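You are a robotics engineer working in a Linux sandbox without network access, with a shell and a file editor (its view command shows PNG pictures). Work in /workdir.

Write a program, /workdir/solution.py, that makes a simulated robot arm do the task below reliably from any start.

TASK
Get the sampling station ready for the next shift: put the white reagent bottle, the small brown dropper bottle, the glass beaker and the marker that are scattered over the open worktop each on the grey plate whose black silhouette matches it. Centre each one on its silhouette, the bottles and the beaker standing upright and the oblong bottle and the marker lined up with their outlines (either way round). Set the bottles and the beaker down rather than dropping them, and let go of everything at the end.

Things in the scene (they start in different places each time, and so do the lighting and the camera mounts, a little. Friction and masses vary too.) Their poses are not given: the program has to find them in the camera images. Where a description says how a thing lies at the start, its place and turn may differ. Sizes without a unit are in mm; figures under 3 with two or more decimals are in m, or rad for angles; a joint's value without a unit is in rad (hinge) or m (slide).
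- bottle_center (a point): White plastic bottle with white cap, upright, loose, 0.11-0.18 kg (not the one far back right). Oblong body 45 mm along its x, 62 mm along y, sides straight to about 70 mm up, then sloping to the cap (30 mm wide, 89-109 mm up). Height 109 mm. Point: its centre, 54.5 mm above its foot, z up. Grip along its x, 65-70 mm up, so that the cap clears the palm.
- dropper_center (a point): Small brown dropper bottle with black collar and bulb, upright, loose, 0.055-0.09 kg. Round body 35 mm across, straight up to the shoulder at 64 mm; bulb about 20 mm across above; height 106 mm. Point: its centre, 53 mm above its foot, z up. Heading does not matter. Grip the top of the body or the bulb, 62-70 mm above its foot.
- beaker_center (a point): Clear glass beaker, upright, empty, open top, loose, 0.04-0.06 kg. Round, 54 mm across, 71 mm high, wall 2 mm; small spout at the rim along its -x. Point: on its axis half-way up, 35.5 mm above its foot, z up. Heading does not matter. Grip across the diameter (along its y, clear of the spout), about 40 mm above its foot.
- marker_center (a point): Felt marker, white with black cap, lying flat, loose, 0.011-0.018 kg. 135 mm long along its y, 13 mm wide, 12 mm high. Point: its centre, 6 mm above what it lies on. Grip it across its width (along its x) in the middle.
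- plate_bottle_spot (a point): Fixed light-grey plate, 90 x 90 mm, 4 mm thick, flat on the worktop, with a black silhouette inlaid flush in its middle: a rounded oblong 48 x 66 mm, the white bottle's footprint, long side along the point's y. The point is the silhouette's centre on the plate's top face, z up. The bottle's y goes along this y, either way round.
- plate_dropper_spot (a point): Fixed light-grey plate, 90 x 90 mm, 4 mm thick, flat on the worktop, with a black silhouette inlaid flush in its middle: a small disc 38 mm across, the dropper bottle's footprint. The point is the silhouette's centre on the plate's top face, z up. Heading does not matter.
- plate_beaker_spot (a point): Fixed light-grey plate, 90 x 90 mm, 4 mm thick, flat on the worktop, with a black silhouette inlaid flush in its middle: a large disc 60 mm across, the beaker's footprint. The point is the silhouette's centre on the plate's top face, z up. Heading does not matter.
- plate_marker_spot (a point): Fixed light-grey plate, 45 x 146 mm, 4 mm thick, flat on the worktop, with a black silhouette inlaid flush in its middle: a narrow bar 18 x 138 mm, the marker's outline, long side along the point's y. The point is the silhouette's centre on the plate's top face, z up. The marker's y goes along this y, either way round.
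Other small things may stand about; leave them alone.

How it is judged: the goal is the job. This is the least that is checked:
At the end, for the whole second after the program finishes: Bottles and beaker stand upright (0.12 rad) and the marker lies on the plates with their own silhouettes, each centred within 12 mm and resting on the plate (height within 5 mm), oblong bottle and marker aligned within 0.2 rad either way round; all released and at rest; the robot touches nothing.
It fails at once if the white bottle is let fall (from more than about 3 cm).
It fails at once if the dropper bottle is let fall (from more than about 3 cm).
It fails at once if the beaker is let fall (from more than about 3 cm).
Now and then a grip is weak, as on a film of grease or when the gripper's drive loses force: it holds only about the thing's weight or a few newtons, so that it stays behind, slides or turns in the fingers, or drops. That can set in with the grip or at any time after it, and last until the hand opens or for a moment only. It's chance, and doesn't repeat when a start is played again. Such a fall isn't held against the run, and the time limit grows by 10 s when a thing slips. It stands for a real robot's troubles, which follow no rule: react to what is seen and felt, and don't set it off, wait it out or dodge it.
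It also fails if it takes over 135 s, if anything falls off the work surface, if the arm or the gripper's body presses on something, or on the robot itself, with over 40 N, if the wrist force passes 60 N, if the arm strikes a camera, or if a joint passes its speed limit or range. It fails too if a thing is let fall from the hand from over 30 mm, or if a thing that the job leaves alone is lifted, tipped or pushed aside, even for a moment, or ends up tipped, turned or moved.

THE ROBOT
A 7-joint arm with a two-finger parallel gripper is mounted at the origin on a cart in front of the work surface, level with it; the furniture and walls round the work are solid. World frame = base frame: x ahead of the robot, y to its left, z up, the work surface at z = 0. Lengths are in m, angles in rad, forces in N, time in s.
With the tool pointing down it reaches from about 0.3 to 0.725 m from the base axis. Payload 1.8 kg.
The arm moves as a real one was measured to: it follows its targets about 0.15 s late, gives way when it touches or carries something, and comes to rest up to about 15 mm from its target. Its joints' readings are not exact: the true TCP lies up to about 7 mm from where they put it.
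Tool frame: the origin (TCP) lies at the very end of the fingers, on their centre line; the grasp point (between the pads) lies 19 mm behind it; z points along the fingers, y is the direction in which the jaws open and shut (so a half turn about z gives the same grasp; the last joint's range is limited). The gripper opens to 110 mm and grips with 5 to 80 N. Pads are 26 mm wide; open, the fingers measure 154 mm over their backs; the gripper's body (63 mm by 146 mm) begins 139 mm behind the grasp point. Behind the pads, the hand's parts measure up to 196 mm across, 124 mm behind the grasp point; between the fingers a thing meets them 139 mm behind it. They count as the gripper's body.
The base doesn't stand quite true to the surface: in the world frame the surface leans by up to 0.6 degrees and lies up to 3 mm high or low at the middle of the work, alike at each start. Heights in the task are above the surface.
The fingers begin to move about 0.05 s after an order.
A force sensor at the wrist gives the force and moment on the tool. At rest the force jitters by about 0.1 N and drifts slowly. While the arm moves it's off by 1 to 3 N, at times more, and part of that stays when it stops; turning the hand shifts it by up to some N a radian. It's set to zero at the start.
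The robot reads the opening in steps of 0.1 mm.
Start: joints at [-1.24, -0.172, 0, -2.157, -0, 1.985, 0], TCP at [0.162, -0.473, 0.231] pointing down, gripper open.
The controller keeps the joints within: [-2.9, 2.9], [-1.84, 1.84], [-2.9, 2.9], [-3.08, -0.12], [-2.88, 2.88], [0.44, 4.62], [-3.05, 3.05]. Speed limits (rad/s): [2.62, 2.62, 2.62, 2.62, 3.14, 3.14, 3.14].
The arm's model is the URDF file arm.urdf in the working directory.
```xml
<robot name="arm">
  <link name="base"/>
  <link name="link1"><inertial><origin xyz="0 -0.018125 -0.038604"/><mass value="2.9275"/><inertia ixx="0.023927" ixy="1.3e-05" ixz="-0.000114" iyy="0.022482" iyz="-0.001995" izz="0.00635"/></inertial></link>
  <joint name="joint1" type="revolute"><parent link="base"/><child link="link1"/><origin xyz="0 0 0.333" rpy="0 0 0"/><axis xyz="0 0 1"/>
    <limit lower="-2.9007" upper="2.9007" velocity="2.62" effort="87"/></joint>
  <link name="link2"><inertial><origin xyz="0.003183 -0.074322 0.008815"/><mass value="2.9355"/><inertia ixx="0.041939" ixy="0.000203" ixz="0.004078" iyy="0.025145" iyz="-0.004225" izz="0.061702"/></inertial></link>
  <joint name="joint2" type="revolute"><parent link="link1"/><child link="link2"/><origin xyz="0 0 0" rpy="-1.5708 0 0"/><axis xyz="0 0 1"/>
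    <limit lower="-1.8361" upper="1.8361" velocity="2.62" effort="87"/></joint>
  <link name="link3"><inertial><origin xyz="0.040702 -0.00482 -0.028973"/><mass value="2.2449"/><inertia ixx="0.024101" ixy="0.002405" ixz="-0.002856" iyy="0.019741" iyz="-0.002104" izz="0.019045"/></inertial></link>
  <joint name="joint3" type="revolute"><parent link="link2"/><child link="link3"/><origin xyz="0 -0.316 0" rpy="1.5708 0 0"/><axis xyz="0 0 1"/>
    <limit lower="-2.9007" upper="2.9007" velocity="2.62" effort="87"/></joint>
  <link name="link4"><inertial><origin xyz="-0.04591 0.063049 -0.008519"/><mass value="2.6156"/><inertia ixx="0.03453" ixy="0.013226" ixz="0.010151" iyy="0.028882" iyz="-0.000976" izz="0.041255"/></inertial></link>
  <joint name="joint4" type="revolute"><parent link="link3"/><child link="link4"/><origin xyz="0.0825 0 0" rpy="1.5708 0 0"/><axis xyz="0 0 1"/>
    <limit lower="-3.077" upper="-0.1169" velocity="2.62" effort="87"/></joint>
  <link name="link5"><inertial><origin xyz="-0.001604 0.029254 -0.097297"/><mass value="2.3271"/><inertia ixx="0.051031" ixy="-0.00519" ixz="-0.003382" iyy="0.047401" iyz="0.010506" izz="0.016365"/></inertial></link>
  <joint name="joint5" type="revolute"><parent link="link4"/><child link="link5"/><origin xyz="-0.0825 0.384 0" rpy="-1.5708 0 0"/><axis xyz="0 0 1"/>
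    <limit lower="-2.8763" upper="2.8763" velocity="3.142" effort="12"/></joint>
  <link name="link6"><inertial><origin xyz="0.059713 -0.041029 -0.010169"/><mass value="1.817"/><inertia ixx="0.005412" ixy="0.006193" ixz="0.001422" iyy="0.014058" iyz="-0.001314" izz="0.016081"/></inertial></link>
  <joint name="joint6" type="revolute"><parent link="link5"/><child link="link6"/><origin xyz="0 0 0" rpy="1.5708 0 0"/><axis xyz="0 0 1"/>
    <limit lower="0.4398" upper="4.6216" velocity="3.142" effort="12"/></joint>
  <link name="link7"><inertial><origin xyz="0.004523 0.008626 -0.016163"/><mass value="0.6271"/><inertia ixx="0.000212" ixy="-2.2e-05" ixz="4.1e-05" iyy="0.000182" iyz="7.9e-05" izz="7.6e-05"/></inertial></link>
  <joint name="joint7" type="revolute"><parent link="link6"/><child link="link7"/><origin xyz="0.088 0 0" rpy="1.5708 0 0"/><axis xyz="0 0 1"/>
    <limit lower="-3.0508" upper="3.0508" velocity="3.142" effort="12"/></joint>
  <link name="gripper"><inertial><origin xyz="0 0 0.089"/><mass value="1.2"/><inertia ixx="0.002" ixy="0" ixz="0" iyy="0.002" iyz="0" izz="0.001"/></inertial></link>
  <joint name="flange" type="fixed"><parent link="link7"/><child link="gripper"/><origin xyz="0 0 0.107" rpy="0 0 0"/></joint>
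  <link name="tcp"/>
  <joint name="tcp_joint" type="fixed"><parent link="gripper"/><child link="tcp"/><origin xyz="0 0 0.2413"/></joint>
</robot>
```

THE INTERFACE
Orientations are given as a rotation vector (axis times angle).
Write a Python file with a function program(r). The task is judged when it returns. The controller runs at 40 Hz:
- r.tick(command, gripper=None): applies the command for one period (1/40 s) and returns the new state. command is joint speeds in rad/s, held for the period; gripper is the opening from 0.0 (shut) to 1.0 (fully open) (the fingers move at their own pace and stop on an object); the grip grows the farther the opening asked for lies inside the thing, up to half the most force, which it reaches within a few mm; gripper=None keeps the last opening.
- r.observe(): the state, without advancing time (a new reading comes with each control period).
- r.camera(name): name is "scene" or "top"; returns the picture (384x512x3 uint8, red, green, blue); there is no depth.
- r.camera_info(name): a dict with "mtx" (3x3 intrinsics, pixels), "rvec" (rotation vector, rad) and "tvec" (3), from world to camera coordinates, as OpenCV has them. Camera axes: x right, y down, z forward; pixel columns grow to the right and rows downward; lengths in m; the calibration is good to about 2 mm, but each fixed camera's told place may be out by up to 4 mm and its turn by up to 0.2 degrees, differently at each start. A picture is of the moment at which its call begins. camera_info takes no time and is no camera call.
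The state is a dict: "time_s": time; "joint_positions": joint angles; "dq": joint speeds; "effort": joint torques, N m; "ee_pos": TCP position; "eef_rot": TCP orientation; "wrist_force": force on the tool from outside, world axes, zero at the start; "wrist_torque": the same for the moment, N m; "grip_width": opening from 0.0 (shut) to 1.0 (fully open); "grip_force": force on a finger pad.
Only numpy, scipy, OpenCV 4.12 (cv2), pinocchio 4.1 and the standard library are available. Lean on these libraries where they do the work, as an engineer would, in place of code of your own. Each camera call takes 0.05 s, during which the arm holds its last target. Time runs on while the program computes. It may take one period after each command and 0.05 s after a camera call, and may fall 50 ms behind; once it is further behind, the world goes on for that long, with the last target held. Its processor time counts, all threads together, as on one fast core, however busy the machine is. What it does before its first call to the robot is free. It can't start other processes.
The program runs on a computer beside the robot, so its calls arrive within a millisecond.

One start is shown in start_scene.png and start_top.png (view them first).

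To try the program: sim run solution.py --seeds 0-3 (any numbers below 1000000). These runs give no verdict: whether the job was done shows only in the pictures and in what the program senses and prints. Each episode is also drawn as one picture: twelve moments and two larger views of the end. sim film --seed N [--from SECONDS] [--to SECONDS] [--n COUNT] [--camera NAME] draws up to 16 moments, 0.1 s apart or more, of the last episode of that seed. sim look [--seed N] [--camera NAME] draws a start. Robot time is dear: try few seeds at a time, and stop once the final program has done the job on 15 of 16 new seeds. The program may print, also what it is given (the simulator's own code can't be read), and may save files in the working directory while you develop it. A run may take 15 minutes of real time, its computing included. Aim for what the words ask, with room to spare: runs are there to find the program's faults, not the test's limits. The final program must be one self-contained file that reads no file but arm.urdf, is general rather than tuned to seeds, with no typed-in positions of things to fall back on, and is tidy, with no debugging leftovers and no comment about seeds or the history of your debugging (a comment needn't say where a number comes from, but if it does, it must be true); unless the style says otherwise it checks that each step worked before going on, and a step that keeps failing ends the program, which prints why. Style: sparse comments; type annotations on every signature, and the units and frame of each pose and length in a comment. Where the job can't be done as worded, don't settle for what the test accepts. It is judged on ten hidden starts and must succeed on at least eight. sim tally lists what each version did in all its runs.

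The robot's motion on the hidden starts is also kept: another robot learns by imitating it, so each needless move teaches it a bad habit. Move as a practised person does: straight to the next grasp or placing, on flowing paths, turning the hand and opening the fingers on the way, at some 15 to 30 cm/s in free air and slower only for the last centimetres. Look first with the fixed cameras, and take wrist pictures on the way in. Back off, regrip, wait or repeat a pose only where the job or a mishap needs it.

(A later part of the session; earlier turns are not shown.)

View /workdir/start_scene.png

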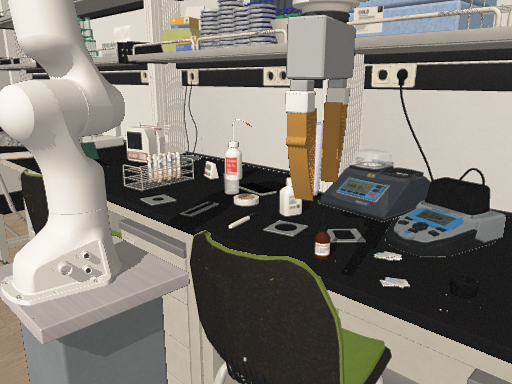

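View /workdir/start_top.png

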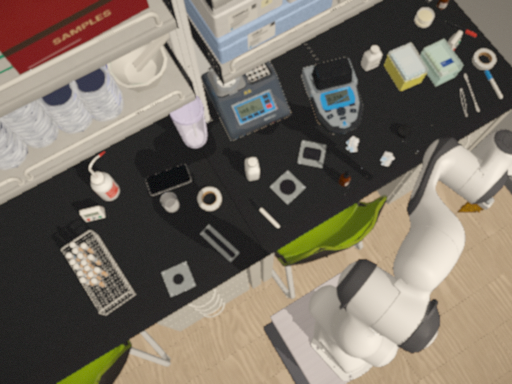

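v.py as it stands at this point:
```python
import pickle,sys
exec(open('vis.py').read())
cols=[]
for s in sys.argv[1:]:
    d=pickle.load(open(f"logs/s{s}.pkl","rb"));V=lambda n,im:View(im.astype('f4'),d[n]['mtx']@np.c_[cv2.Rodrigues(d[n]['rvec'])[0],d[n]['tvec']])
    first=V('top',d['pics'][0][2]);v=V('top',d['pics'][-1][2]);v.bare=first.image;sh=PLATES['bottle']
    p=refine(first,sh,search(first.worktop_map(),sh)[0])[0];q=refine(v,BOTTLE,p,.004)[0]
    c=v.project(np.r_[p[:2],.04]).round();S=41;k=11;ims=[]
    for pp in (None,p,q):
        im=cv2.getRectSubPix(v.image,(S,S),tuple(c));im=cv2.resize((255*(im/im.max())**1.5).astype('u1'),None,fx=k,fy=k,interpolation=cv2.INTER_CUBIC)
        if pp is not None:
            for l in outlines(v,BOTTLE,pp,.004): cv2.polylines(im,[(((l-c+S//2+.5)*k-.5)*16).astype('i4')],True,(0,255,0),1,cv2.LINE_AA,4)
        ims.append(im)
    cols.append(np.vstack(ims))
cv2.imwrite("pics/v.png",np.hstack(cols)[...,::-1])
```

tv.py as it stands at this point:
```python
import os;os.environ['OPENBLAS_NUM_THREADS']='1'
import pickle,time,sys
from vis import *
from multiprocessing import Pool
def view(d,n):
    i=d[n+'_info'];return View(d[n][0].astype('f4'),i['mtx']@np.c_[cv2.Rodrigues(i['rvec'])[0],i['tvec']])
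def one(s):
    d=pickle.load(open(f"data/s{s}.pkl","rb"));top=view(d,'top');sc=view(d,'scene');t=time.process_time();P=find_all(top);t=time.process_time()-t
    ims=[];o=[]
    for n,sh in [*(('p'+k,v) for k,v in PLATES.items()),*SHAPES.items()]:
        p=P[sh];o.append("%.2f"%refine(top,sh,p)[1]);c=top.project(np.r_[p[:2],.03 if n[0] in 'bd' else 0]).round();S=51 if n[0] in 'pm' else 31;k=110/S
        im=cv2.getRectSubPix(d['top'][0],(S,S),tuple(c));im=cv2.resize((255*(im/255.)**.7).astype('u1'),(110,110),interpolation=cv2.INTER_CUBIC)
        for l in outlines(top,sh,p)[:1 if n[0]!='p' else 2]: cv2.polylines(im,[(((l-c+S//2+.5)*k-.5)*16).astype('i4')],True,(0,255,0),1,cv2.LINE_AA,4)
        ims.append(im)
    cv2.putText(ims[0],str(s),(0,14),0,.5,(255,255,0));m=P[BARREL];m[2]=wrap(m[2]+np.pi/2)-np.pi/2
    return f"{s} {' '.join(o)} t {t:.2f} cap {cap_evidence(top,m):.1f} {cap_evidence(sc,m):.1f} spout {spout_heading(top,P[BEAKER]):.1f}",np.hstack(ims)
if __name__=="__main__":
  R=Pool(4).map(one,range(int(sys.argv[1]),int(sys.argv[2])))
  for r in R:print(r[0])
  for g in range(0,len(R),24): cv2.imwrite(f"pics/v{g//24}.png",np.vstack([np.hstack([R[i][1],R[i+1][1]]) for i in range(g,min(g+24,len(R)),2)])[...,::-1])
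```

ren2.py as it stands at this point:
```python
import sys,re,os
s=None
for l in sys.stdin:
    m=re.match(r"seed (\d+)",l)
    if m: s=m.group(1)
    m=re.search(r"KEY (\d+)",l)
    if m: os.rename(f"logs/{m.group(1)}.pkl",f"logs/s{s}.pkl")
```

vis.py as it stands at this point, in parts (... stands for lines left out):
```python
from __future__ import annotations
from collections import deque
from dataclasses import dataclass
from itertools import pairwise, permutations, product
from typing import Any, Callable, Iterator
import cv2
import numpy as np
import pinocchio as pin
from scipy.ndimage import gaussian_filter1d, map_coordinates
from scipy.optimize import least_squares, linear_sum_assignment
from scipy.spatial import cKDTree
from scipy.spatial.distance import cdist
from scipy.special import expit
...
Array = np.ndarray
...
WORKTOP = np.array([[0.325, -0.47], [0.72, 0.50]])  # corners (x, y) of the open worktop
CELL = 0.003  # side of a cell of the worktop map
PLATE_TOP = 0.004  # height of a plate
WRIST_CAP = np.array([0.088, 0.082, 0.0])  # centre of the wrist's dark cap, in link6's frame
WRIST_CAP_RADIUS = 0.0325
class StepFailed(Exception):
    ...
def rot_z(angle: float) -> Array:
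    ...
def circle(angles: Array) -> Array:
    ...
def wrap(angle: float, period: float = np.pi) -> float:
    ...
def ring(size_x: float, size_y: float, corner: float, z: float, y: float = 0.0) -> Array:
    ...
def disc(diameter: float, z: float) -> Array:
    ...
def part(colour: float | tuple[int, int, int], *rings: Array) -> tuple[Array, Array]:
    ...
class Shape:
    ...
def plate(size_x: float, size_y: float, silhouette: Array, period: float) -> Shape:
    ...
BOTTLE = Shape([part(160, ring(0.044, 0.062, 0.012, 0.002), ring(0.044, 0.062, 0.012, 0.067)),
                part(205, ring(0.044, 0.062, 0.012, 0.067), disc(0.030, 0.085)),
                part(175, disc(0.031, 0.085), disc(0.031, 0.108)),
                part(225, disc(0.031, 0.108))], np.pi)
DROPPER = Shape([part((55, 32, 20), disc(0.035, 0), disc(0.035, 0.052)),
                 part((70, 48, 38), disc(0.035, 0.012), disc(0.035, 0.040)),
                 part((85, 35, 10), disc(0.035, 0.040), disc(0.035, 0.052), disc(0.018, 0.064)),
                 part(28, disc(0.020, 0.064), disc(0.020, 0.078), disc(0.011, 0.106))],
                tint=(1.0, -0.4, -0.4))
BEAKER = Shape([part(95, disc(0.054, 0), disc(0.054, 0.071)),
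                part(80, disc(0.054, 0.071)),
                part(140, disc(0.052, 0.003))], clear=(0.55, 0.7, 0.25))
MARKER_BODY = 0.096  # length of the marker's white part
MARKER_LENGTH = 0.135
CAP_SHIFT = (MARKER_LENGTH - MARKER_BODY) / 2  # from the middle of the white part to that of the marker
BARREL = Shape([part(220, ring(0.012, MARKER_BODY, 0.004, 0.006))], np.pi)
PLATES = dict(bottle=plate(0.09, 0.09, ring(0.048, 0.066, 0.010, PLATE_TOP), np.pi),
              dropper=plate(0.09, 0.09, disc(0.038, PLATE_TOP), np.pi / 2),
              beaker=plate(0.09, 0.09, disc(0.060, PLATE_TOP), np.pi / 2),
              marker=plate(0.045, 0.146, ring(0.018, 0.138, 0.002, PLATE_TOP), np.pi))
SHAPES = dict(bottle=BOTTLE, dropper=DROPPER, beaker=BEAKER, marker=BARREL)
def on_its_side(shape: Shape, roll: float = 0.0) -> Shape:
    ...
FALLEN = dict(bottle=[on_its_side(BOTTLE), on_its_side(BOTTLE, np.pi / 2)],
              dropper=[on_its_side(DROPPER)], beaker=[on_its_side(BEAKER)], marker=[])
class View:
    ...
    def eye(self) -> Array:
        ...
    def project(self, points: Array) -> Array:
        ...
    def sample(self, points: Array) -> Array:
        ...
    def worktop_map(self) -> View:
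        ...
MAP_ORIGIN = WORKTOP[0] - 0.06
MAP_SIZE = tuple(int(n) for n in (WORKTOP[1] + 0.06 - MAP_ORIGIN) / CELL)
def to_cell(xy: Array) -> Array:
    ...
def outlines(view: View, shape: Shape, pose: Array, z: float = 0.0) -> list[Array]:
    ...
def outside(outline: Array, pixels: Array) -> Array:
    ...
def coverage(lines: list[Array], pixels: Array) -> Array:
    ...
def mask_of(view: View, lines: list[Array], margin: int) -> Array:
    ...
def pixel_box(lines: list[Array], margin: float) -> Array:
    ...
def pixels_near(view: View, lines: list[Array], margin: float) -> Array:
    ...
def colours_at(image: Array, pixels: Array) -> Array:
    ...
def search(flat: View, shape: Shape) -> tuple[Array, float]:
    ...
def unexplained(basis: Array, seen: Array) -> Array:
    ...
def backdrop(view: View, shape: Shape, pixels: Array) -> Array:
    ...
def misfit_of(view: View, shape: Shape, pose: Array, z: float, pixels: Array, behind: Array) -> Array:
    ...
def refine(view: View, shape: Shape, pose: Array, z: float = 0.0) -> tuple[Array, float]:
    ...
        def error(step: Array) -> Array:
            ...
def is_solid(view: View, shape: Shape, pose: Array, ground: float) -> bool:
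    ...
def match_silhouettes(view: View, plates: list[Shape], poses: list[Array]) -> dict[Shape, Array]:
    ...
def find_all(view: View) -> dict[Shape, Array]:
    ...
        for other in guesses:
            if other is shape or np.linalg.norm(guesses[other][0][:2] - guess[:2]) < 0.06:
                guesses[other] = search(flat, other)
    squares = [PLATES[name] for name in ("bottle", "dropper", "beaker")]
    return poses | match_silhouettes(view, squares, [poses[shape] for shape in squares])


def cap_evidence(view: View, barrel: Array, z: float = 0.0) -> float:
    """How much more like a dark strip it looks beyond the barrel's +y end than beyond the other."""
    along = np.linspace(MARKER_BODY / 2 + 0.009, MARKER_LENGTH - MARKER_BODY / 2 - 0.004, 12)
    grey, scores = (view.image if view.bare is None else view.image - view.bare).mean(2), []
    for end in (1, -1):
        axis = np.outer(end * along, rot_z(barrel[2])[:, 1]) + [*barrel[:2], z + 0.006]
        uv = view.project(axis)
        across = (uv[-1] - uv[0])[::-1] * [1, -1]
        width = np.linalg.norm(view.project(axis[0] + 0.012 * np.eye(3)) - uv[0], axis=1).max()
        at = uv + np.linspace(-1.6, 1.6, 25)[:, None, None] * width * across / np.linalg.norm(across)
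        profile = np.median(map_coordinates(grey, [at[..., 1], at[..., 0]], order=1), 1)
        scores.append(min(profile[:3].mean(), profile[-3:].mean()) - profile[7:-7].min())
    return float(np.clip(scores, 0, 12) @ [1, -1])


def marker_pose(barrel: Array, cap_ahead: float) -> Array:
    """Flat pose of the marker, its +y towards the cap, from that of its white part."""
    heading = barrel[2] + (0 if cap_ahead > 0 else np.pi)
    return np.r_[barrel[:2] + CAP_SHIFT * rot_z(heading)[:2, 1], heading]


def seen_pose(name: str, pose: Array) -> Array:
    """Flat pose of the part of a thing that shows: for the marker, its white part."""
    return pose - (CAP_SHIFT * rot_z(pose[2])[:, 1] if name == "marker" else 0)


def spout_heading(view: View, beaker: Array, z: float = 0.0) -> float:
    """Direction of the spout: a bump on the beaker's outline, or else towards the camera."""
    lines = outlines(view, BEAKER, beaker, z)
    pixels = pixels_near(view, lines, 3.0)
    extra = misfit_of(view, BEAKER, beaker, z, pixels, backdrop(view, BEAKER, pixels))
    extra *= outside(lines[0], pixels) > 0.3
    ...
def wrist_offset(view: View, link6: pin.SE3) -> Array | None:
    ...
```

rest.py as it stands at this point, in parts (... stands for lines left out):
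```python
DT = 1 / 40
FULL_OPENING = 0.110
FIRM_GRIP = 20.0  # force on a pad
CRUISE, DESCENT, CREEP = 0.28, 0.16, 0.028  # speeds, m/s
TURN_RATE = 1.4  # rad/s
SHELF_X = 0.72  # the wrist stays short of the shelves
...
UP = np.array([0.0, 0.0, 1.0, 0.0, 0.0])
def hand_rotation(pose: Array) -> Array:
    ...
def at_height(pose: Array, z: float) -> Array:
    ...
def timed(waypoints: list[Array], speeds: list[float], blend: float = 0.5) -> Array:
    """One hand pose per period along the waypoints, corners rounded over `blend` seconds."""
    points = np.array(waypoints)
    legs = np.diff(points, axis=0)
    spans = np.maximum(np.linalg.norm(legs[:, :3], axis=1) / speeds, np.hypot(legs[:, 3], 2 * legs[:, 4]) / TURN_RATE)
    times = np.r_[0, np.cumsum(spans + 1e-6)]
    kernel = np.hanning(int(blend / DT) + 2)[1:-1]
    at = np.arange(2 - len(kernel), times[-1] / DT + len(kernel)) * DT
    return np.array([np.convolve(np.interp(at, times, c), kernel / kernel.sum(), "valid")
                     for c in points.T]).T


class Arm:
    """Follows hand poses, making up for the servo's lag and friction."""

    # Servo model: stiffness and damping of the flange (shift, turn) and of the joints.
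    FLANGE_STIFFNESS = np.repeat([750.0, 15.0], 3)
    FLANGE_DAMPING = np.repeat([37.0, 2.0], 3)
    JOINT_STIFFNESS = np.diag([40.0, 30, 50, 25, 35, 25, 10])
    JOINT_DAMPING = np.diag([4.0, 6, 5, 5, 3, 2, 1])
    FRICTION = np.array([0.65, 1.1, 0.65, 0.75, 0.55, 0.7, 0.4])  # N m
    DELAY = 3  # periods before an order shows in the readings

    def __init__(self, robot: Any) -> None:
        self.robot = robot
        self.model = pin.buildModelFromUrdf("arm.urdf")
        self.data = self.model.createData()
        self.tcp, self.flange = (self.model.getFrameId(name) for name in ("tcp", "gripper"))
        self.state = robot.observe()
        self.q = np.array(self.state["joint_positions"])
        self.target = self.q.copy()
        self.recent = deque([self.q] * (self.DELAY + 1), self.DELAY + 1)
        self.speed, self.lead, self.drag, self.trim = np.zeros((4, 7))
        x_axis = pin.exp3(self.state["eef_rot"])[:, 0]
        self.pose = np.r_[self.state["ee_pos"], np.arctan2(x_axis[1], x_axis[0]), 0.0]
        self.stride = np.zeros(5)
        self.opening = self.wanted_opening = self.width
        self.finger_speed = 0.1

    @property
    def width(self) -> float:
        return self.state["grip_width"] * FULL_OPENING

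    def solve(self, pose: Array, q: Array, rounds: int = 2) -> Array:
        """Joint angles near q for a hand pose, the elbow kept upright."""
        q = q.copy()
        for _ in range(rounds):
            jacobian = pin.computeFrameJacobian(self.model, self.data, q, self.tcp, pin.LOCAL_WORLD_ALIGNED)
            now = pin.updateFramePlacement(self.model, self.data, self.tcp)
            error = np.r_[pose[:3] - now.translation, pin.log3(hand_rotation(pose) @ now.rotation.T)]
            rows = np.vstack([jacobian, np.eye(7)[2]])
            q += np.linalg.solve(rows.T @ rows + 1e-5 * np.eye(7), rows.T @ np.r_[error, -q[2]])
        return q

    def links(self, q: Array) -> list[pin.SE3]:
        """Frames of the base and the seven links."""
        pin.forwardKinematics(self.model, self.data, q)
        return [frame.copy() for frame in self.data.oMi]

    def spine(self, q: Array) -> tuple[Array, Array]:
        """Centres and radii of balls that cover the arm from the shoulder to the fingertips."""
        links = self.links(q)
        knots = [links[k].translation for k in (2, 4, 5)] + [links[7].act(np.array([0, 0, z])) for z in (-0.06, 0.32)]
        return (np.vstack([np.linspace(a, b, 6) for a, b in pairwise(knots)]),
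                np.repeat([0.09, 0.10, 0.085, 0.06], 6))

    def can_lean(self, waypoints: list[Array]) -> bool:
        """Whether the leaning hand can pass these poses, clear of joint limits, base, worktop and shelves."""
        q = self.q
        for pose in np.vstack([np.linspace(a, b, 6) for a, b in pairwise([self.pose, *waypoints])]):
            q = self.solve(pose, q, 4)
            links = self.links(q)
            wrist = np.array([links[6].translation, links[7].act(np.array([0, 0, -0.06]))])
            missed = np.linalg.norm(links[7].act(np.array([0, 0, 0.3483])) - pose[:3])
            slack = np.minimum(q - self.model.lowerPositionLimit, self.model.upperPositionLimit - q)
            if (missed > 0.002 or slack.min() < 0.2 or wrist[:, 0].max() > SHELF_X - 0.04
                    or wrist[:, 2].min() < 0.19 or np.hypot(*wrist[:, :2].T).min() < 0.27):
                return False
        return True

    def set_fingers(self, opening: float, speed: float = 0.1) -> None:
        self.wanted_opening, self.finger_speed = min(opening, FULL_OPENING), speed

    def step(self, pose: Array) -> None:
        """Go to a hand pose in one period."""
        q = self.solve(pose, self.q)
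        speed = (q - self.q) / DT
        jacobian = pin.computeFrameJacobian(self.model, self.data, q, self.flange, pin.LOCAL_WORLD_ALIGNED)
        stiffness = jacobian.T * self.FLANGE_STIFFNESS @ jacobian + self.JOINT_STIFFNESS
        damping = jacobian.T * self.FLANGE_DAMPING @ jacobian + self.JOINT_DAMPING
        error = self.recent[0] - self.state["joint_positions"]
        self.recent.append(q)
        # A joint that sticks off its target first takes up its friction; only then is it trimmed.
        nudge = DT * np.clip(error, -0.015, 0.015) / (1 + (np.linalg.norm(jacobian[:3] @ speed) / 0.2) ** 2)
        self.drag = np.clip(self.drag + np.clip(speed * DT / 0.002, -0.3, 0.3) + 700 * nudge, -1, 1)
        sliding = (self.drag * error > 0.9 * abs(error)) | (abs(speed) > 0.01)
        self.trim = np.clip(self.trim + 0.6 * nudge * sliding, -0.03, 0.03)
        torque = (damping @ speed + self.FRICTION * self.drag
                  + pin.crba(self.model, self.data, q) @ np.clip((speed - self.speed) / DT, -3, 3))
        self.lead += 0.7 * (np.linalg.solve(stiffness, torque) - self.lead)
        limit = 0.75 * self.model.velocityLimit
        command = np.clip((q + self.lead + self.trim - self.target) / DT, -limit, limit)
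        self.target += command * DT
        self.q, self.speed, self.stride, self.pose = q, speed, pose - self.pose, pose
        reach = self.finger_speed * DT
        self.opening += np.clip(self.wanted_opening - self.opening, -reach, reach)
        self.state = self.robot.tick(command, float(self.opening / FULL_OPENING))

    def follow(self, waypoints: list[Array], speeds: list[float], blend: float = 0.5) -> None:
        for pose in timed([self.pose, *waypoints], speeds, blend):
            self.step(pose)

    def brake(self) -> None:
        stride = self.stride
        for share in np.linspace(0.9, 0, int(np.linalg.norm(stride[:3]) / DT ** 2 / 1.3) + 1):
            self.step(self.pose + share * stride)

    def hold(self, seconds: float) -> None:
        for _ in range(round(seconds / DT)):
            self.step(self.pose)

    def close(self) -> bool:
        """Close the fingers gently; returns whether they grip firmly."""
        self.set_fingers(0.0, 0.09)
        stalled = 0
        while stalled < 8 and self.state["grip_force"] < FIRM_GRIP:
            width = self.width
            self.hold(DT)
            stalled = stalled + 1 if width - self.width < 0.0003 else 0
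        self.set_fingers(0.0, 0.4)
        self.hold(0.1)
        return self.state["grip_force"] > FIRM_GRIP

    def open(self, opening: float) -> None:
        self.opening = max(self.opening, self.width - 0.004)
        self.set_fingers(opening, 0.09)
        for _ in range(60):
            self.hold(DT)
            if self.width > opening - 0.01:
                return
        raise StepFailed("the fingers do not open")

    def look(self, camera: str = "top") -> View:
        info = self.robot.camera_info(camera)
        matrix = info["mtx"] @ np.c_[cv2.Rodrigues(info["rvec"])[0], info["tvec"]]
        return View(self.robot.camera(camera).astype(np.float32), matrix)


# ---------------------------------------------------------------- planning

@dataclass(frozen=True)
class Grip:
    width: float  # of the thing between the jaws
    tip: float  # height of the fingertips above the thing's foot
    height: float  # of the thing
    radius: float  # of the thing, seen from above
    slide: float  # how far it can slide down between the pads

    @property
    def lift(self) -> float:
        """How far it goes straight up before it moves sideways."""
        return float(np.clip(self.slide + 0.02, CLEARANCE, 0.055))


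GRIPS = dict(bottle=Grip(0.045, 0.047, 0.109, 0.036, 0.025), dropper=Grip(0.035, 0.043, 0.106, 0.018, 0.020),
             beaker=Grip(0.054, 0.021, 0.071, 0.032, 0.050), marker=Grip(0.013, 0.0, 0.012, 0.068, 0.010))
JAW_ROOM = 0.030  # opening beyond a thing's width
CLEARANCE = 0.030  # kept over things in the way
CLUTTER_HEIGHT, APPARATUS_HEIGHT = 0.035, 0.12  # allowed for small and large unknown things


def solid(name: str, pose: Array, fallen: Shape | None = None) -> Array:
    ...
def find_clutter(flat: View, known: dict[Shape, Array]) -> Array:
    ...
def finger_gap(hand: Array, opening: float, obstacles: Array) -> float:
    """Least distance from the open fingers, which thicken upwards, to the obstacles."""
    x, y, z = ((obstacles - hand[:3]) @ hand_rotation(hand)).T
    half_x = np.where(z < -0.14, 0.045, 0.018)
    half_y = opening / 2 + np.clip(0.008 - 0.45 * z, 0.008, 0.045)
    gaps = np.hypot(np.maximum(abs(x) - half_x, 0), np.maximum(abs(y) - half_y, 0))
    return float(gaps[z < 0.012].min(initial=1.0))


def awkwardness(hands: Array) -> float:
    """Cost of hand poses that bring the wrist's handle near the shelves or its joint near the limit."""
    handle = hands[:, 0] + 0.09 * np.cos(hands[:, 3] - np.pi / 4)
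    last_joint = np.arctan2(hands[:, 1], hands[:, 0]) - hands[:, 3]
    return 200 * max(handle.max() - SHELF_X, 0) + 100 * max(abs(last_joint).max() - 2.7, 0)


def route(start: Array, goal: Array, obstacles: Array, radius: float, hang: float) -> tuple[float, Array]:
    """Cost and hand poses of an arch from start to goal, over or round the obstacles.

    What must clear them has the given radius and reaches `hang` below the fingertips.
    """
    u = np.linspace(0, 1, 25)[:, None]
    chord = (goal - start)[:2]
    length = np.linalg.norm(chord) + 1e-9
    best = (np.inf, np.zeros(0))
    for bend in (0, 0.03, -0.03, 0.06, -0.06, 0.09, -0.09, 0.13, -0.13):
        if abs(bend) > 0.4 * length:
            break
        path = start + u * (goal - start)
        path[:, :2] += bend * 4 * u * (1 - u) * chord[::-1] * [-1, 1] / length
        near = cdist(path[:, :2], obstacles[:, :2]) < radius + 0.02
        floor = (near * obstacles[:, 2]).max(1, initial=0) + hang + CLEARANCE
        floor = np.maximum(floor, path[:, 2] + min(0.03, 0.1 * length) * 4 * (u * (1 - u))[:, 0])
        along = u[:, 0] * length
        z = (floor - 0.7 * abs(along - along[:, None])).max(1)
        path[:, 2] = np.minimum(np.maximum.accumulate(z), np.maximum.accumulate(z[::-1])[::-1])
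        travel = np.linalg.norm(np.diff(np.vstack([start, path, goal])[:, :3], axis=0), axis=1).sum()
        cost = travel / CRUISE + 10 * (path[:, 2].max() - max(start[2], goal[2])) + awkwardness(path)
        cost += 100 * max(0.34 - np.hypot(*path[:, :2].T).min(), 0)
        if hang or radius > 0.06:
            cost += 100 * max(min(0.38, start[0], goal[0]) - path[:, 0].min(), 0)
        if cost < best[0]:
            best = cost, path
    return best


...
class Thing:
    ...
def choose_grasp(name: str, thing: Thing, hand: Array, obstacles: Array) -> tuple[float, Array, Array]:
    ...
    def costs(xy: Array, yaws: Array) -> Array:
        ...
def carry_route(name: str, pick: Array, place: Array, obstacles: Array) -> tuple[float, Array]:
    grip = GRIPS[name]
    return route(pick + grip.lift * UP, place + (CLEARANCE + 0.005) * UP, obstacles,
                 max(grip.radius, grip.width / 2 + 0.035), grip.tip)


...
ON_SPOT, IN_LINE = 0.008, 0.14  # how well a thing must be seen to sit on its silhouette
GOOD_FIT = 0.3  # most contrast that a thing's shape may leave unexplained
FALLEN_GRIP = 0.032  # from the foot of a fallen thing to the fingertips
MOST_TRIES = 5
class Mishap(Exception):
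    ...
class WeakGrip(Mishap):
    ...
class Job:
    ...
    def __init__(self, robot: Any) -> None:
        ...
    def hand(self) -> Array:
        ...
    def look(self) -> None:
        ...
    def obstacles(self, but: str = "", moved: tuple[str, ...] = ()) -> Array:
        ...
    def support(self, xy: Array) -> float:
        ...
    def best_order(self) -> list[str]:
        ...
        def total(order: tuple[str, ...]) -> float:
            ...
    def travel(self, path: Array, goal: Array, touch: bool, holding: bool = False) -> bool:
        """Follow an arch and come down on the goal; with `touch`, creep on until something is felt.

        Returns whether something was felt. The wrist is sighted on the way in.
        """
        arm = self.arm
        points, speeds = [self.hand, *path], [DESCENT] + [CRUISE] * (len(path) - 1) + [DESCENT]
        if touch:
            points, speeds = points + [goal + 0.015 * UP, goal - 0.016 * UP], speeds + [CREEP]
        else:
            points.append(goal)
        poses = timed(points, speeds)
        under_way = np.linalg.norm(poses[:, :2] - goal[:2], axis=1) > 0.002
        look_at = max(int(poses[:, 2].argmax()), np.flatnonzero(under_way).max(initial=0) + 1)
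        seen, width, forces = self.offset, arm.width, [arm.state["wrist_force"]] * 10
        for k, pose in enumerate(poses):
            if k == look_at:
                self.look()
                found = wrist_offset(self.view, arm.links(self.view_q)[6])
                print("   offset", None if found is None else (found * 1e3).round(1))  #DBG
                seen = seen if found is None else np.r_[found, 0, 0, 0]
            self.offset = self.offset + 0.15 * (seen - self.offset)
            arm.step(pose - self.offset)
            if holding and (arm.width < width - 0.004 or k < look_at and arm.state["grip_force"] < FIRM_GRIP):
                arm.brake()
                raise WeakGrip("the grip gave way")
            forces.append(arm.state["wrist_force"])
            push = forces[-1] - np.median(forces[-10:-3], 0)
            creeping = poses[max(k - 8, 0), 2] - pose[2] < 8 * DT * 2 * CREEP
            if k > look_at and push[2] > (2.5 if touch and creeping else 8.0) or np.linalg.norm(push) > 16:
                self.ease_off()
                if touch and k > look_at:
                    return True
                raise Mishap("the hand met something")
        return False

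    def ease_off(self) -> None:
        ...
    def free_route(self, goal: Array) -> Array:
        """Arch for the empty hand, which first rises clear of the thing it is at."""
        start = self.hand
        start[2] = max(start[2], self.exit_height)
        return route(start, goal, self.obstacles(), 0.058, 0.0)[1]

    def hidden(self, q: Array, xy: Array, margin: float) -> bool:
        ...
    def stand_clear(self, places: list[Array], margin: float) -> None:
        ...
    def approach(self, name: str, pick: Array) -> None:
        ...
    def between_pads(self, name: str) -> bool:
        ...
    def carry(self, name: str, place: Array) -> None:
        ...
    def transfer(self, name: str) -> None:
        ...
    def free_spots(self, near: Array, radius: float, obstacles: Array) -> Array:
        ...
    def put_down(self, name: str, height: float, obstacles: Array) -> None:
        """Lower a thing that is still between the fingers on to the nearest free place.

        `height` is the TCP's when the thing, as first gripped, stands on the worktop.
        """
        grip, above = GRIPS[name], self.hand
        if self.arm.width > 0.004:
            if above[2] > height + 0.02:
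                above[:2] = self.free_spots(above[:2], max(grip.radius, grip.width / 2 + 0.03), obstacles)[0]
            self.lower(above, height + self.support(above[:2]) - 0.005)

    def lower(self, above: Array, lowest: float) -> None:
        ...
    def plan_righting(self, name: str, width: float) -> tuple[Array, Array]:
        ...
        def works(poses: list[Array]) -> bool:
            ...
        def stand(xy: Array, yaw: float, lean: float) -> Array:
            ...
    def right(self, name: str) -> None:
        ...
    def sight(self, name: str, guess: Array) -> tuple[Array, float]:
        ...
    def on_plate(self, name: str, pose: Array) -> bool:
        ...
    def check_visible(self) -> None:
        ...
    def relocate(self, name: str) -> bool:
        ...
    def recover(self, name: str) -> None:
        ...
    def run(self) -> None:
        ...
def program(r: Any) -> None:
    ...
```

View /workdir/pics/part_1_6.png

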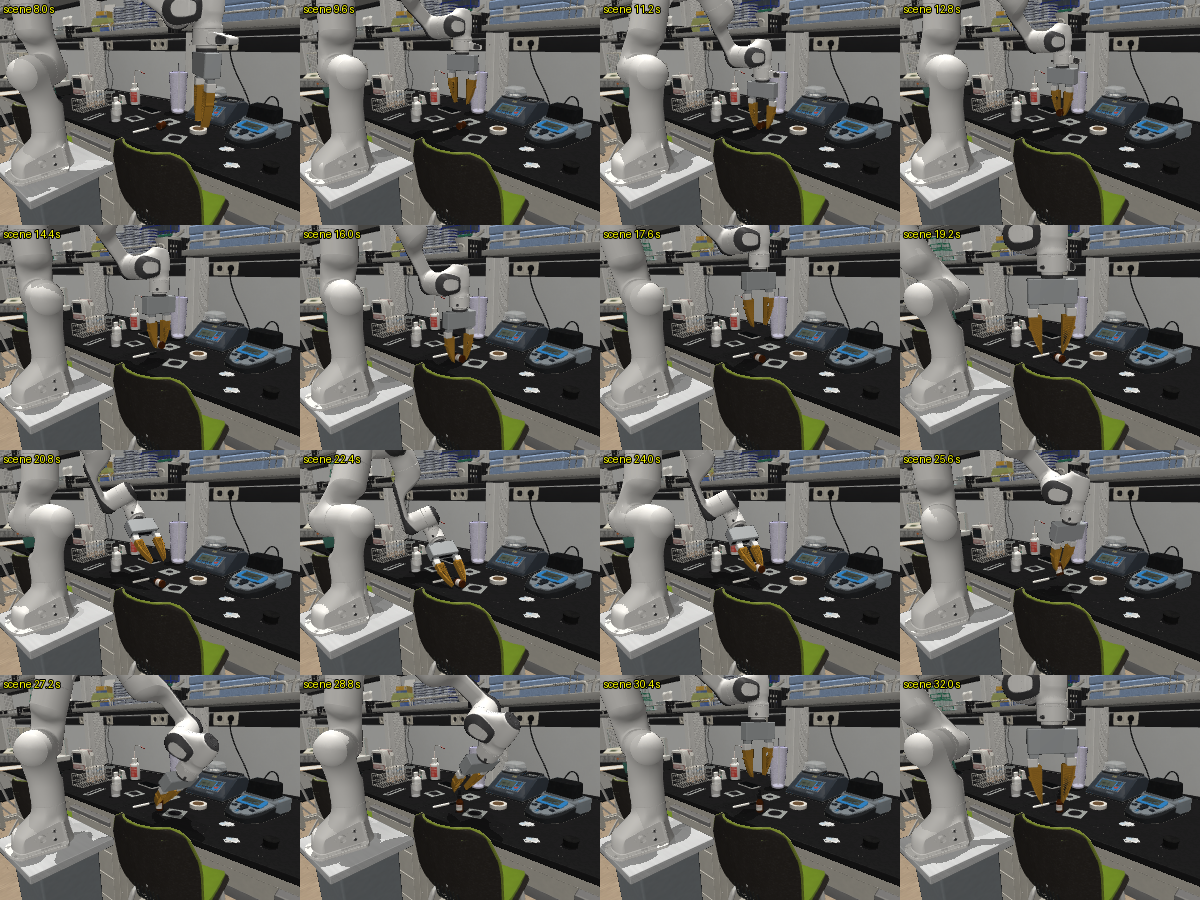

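```bash
cd /workdir; cat > v.py <<'E'
import pickle
from vis import *
def view(d,n):
    i=d[n+'_info'];return View(d[n][0].astype('f4'),i['mtx']@np.c_[cv2.Rodrigues(i['rvec'])[0],i['tvec']])
rows=[[],[]]
for s in (40,45,52,20,41,48,36):
    d=pickle.load(open(f"data/s{s}.pkl","rb"));top=view(d,'top');sc=view(d,'scene')
    p,_=refine(top,BARREL,search(top.worktop_map(),BARREL)[0])
    for k,v in enumerate((top,sc)):
        im=cv2.getRectSubPix(v.image,(65,65),tuple(v.project(np.r_[p[:2],0]).round()))
        rows[k].append(cv2.resize(np.clip(im*3,0,255).astype('u1'),None,fx=4,fy=4,interpolation=cv2.INTER_CUBIC))
cv2.imwrite("pics/v.png",np.vstack([np.hstack(r) for r in rows])[...,::-1])
E
python v.py
```

View /workdir/pics/v.png

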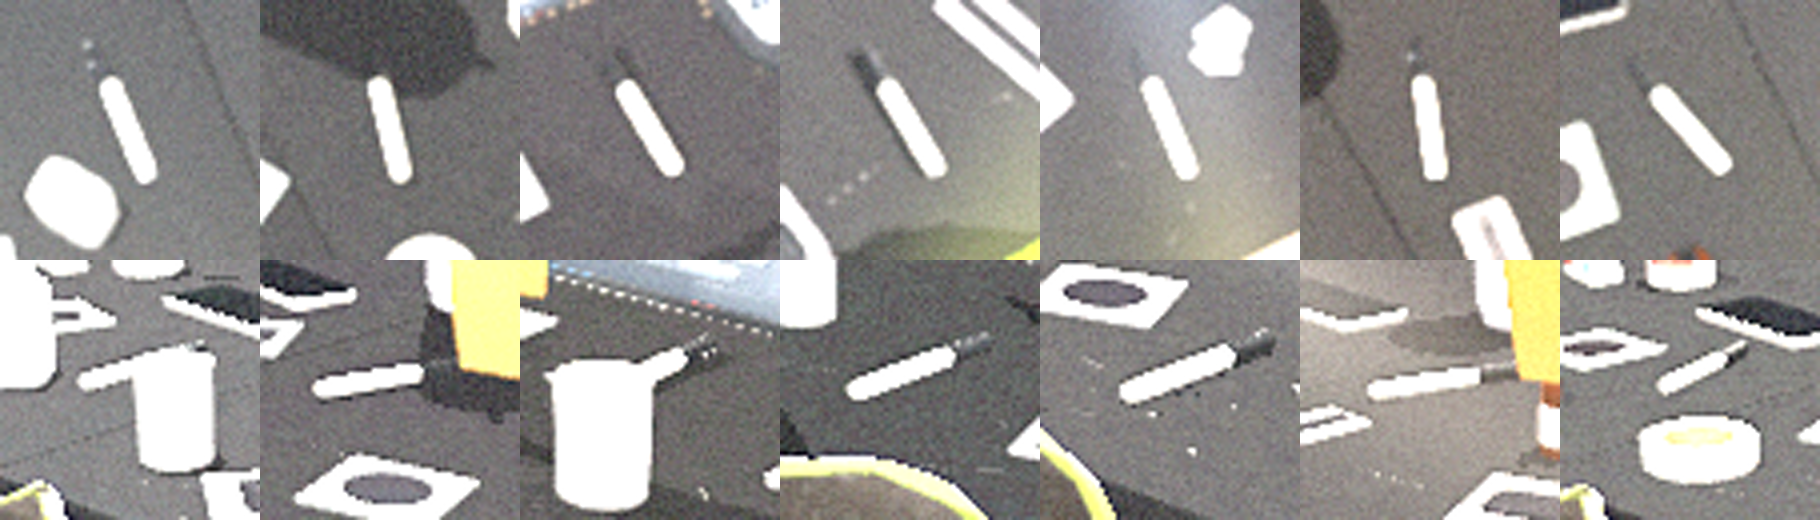

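```bash
cd /workdir; python - <<'E'
s=open('vis.py').read()
a=s.index("def cap_evidence");b=s.index("def marker_pose")
s=s[:a]+'''def cap_evidence(view: View, barrel: Array, z: float = 0.0) -> float:
    """How much likelier the marker's cap is at the white part's +y end than at the other.

    The cap shows as a dark strip; failing that, it is not where the worktop is seen to be bare.
    """
    grey = (view.image if view.bare is None else view.image - view.bare).mean(2)

    def patch(start: float, stop: float) -> Array:
        axis = np.outer(np.linspace(start, stop, 12), rot_z(barrel[2])[:, 1]) + [*barrel[:2], z + 0.006]
        uv = view.project(axis)
        across = (uv[-1] - uv[0])[::-1] * [1, -1]
        width = np.linalg.norm(view.project(axis[0] + 0.012 * np.eye(3)) - uv[0], axis=1).max()
        at = uv + np.linspace(-1.6, 1.6, 25)[:, None, None] * width * across / np.linalg.norm(across)
        return map_coordinates(grey, [at[..., 1], at[..., 0]], order=1)

    ground = np.median(patch(-0.03, 0.03)[[0, 1, -2, -1]])
    scores = []
    for end in (1, -1):
        strip = patch(end * (MARKER_BODY / 2 + 0.009), end * (MARKER_LENGTH - MARKER_BODY / 2 - 0.002))
        profile = np.median(strip, 1)
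        darker = min(profile[:3].mean(), profile[-3:].mean()) - profile[7:-7].min()
        unlike_ground = np.sqrt(np.mean((strip[8:-8] - ground) ** 2))
        scores.append(np.clip(darker, 0, 12) + np.clip(unlike_ground - 2, 0, 2))
    return float(scores[0] - scores[1])


'''+s[b:]
open('vis.py','w').write(s)
s=open('rest.py').read()
s=s.replace("goal - 0.016 * UP","goal - 0.028 * UP")
s=s.replace('''        if hang or radius > 0.06:
''','''        if laden:
            cost += 0.5 * (distance[:, obstacles[:, 2] > 0.02].min(1, initial=1.0) < radius).sum() * length / 2
''')
s=s.replace("        near = cdist(path[:, :2], obstacles[:, :2]) < radius + 0.02\n        floor = (near * obstacles","        distance = cdist(path[:, :2], obstacles[:, :2])\n        floor = ((distance < radius + 0.02) * obstacles")
s=s.replace("cost += 0.5 * (distance[:, obstacles[:, 2] > 0.02].min(1, initial=1.0) < radius).sum() * length / 2","over = distance[:, obstacles[:, 2] > 0.02].min(1, initial=1.0) < radius\n            cost += 5 * length * over.mean()")
s=s.replace("def route(start: Array, goal: Array, obstacles: Array, radius: float, hang: float) -> tuple[float, Array]:","def route(start: Array, goal: Array, obstacles: Array, laden: Grip | None = None) -> tuple[float, Array]:")
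s=s.replace('''obstacles.

    What must clear them has the given radius and reaches `hang` below the fingertips.
    """
''','''obstacles.

    A laden hand would rather not pass over anything, and stays back from the worktop's edge.
    """
    radius, hang = (laden.room, laden.tip) if laden else (0.058, 0.0)
''')
s=s.replace("self.obstacles(), 0.058, 0.0)[1]","self.obstacles())[1]").replace('''obstacles,
                 max(grip.radius, grip.width / 2 + 0.035), grip.tip)''',"obstacles, grip)")
s=s.replace("    radius: float  # of the thing, seen from above\n","    room: float  # radius of the thing and the fingers on it, seen from above\n").replace("0.109, 0.036,","0.109, 0.057,").replace("0.106, 0.018,","0.106, 0.052,").replace("0.071, 0.032,","0.071, 0.062,").replace("max(grip.radius, grip.width / 2 + 0.03)","grip.room")
open('rest.py','w').write(s)
E
python tv.py 0 56 | awk '{print $1,$13+0.5*$14}' | sort -k2 -n | head -6; python mock.py 16 24 > /dev/null
cat > topple.txt <<'E'

_carry=Job.carry
def carry(self,name,place):
    if name in DROP and not getattr(self,'dropped',0):
        self.dropped=1;arm=self.arm;arm.close();p=arm.pose.copy()
        xy=self.free_spots(np.array([.52,p[1]*.5]),.11,self.obstacles(name))[0]
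        for yaw in TY:
            g=np.r_[xy,.06,yaw,1.0]
            if arm.can_lean([at_height(p,.2),at_height(g,.2),g]):break
        arm.follow([at_height(p,.2),at_height(g,.2),at_height(g,.09)],[.2,.2,.2]);self.lower(self.hand,.02);arm.open(.1);arm.hold(.5)
        arm.follow([at_height(arm.pose,.17),at_height(arm.pose,.18)*[1,1,1,1,0]],[.2,.2]);self.things[name].pose[:2]=xy
        raise Mishap("TEST topple")
    return _carry(self,name,place)
Job.carry=carry
E
cat > gotop.sh <<'E'
(cat vis.py rest.py; echo "DROP='$2';TY=$3"; cat topple.txt wrap.txt) > dev.py
sim run dev.py --seeds $1 > out.txt; python ren2.py < out.txt; grep -v -e KEY -e offset out.txt
E
bash gotop.sh 0 beaker "[-1.5,-1.2,1.5]"; bash gotop.sh 16 bottle "[1.3,1.6,-1.5]"
```

View /workdir/pics/v.png

```text
45 1.45
40 3.5
52 3.95
44 5.1
10 6.25
26 6.3
seed 0: ran (57.5 s, 0.7 s of it while the program computed)
  peaks (forces smoothed over 0.04 s; joint_speed as a share of its limit): {'wrist_N': 10.89, 'joint_speed': 0.55}
  printed:
    beaker: TEST topple
       t 11.525
       relocate beaker [([0.464, -0.169, 4.7], 0.38, 1657), ([0.496, -0.196, 0.0], 0.12, 2416), ([0.489, -0.207, 1.601], 0.06, 199)]
    beaker: it has fallen over
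       relocate beaker [([0.445, -0.28, 1.601], 0.08, 82), ([0.464, -0.307, 0.0], 0.06, 420), ([0.463, -0.306, 2.173], 0.13, 152)]
       t 31.3 grip beaker w 50.1 f 40.0 at [ 444.7 -281.7   19.6] [-0.2  0.2 -1.4]
       t 35.0 down beaker w 50.1 f 40.0 err [-0.1  0.3 -1.1]
       check beaker [ 2.1 -1.6] 0.061 1.081 True
       t 38.8 grip dropper w 29.6 f 40.0 at [565.1   2.3  42.7] [ 0.2  0.3 -0.3]
       t 41.1 down dropper w 29.6 f 40.0 err [ 0.6 -0.8 -0.6]
       t 44.5 grip bottle w 41.7 f 39.6 at [ 566.2 -248.4   47. ] [ 0.1 -0.2  0. ]
       t 47.5 down bottle w 41.7 f 39.7 err [-1.2 -0.1 -0.2]
       check bottle [3.4 5.5] 0.016 -0.083 True
       t 51.7 grip marker w 9.9 f 40.0 at [470.4 -24.8   5.1] [ 1.3 -0.2  0.1]
       t 53.8 down marker w 9.9 f 40.0 err [ 0.2 -0.5 -0.2]
       check dropper [-2.5 -0.5] 0.063 -0.18 True
       check marker [-1.  -1.1] 0.013 -0.021 True
    All four things are on their plates.
seed 0 drawn, picture: /workdir/pics/film_81_0.png
1 run
seed 16: ran (60.55 s, 1.18 s of it while the program computed)
  peaks (forces smoothed over 0.04 s; joint_speed as a share of its limit): {'wrist_N': 8.21, 'joint_speed': 0.52}
  printed:
    bottle: TEST topple
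       t 12.6333
       relocate bottle [([0.483, -0.199, 2.987], 0.3, 3094), ([0.461, -0.197, -0.08], 0.18, 2876), ([0.497, -0.233, 1.771], 0.27, 1297), ([0.469, -0.232, 1.565], 0.07, 322)]
    bottle: it has fallen over
       relocate bottle [([0.477, -0.215, 1.388], 0.15, 1489), ([0.488, -0.227, -0.043], 0.02, 40), ([0.483, -0.192, 4.895], 0.22, 677), ([0.484, -0.19, 4.949], 0.16, 552)]
       t 31.9 grip beaker w 52.1 f 39.7 at [585.  -99.2  20.4] [ 0.4  1.3 -0.6]
       t 33.8 down beaker w 52.1 f 39.7 err [0.4 0.4 1.1]
       check beaker [4.2 2.5] 0.031 0.035 True
       t 38.0 grip marker w 8.4 f 40.0 at [444.6 170.3   4.1] [1.  0.6 0.2]
       t 39.9 down marker w 8.4 f 40.0 err [-0.1 -0.7  2.5]
       t 43.1 grip dropper w 26.5 f 40.0 at [554.8 277.7  42.9] [ 0.1 -0.4 -0.1]
       t 46.3 down dropper w 26.5 f 40.0 err [-1.1  1.3 -0.8]
       check marker [-0.2 -1. ] 0.018 -0.005 True
       t 49.8 grip bottle w 41.2 f 40.0 at [ 490.2 -225.7   46.3] [-0.6 -0.6 -0.7]
       t 51.5 SLIP w 41.0 f 40.0 at [548.   65.2 117.8]
    bottle: the grip gave way; gripping it anew
       t 53.9 grip bottle w 41.0 f 40.0 at [548.3  32.2  48.1] [-0.1 -0.2  1.1]
       t 56.7 down bottle w 41.0 f 40.0 err [ 0.2  0.8 -0.2]
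       check bottle [-1.5 -2. ] 0.014 -0.035 True
       check dropper [-1.3  4.4] 0.074 1.291 True
    All four things are on their plates.
seed 16 drawn, picture: /workdir/pics/film_82_16.png
1 run
```

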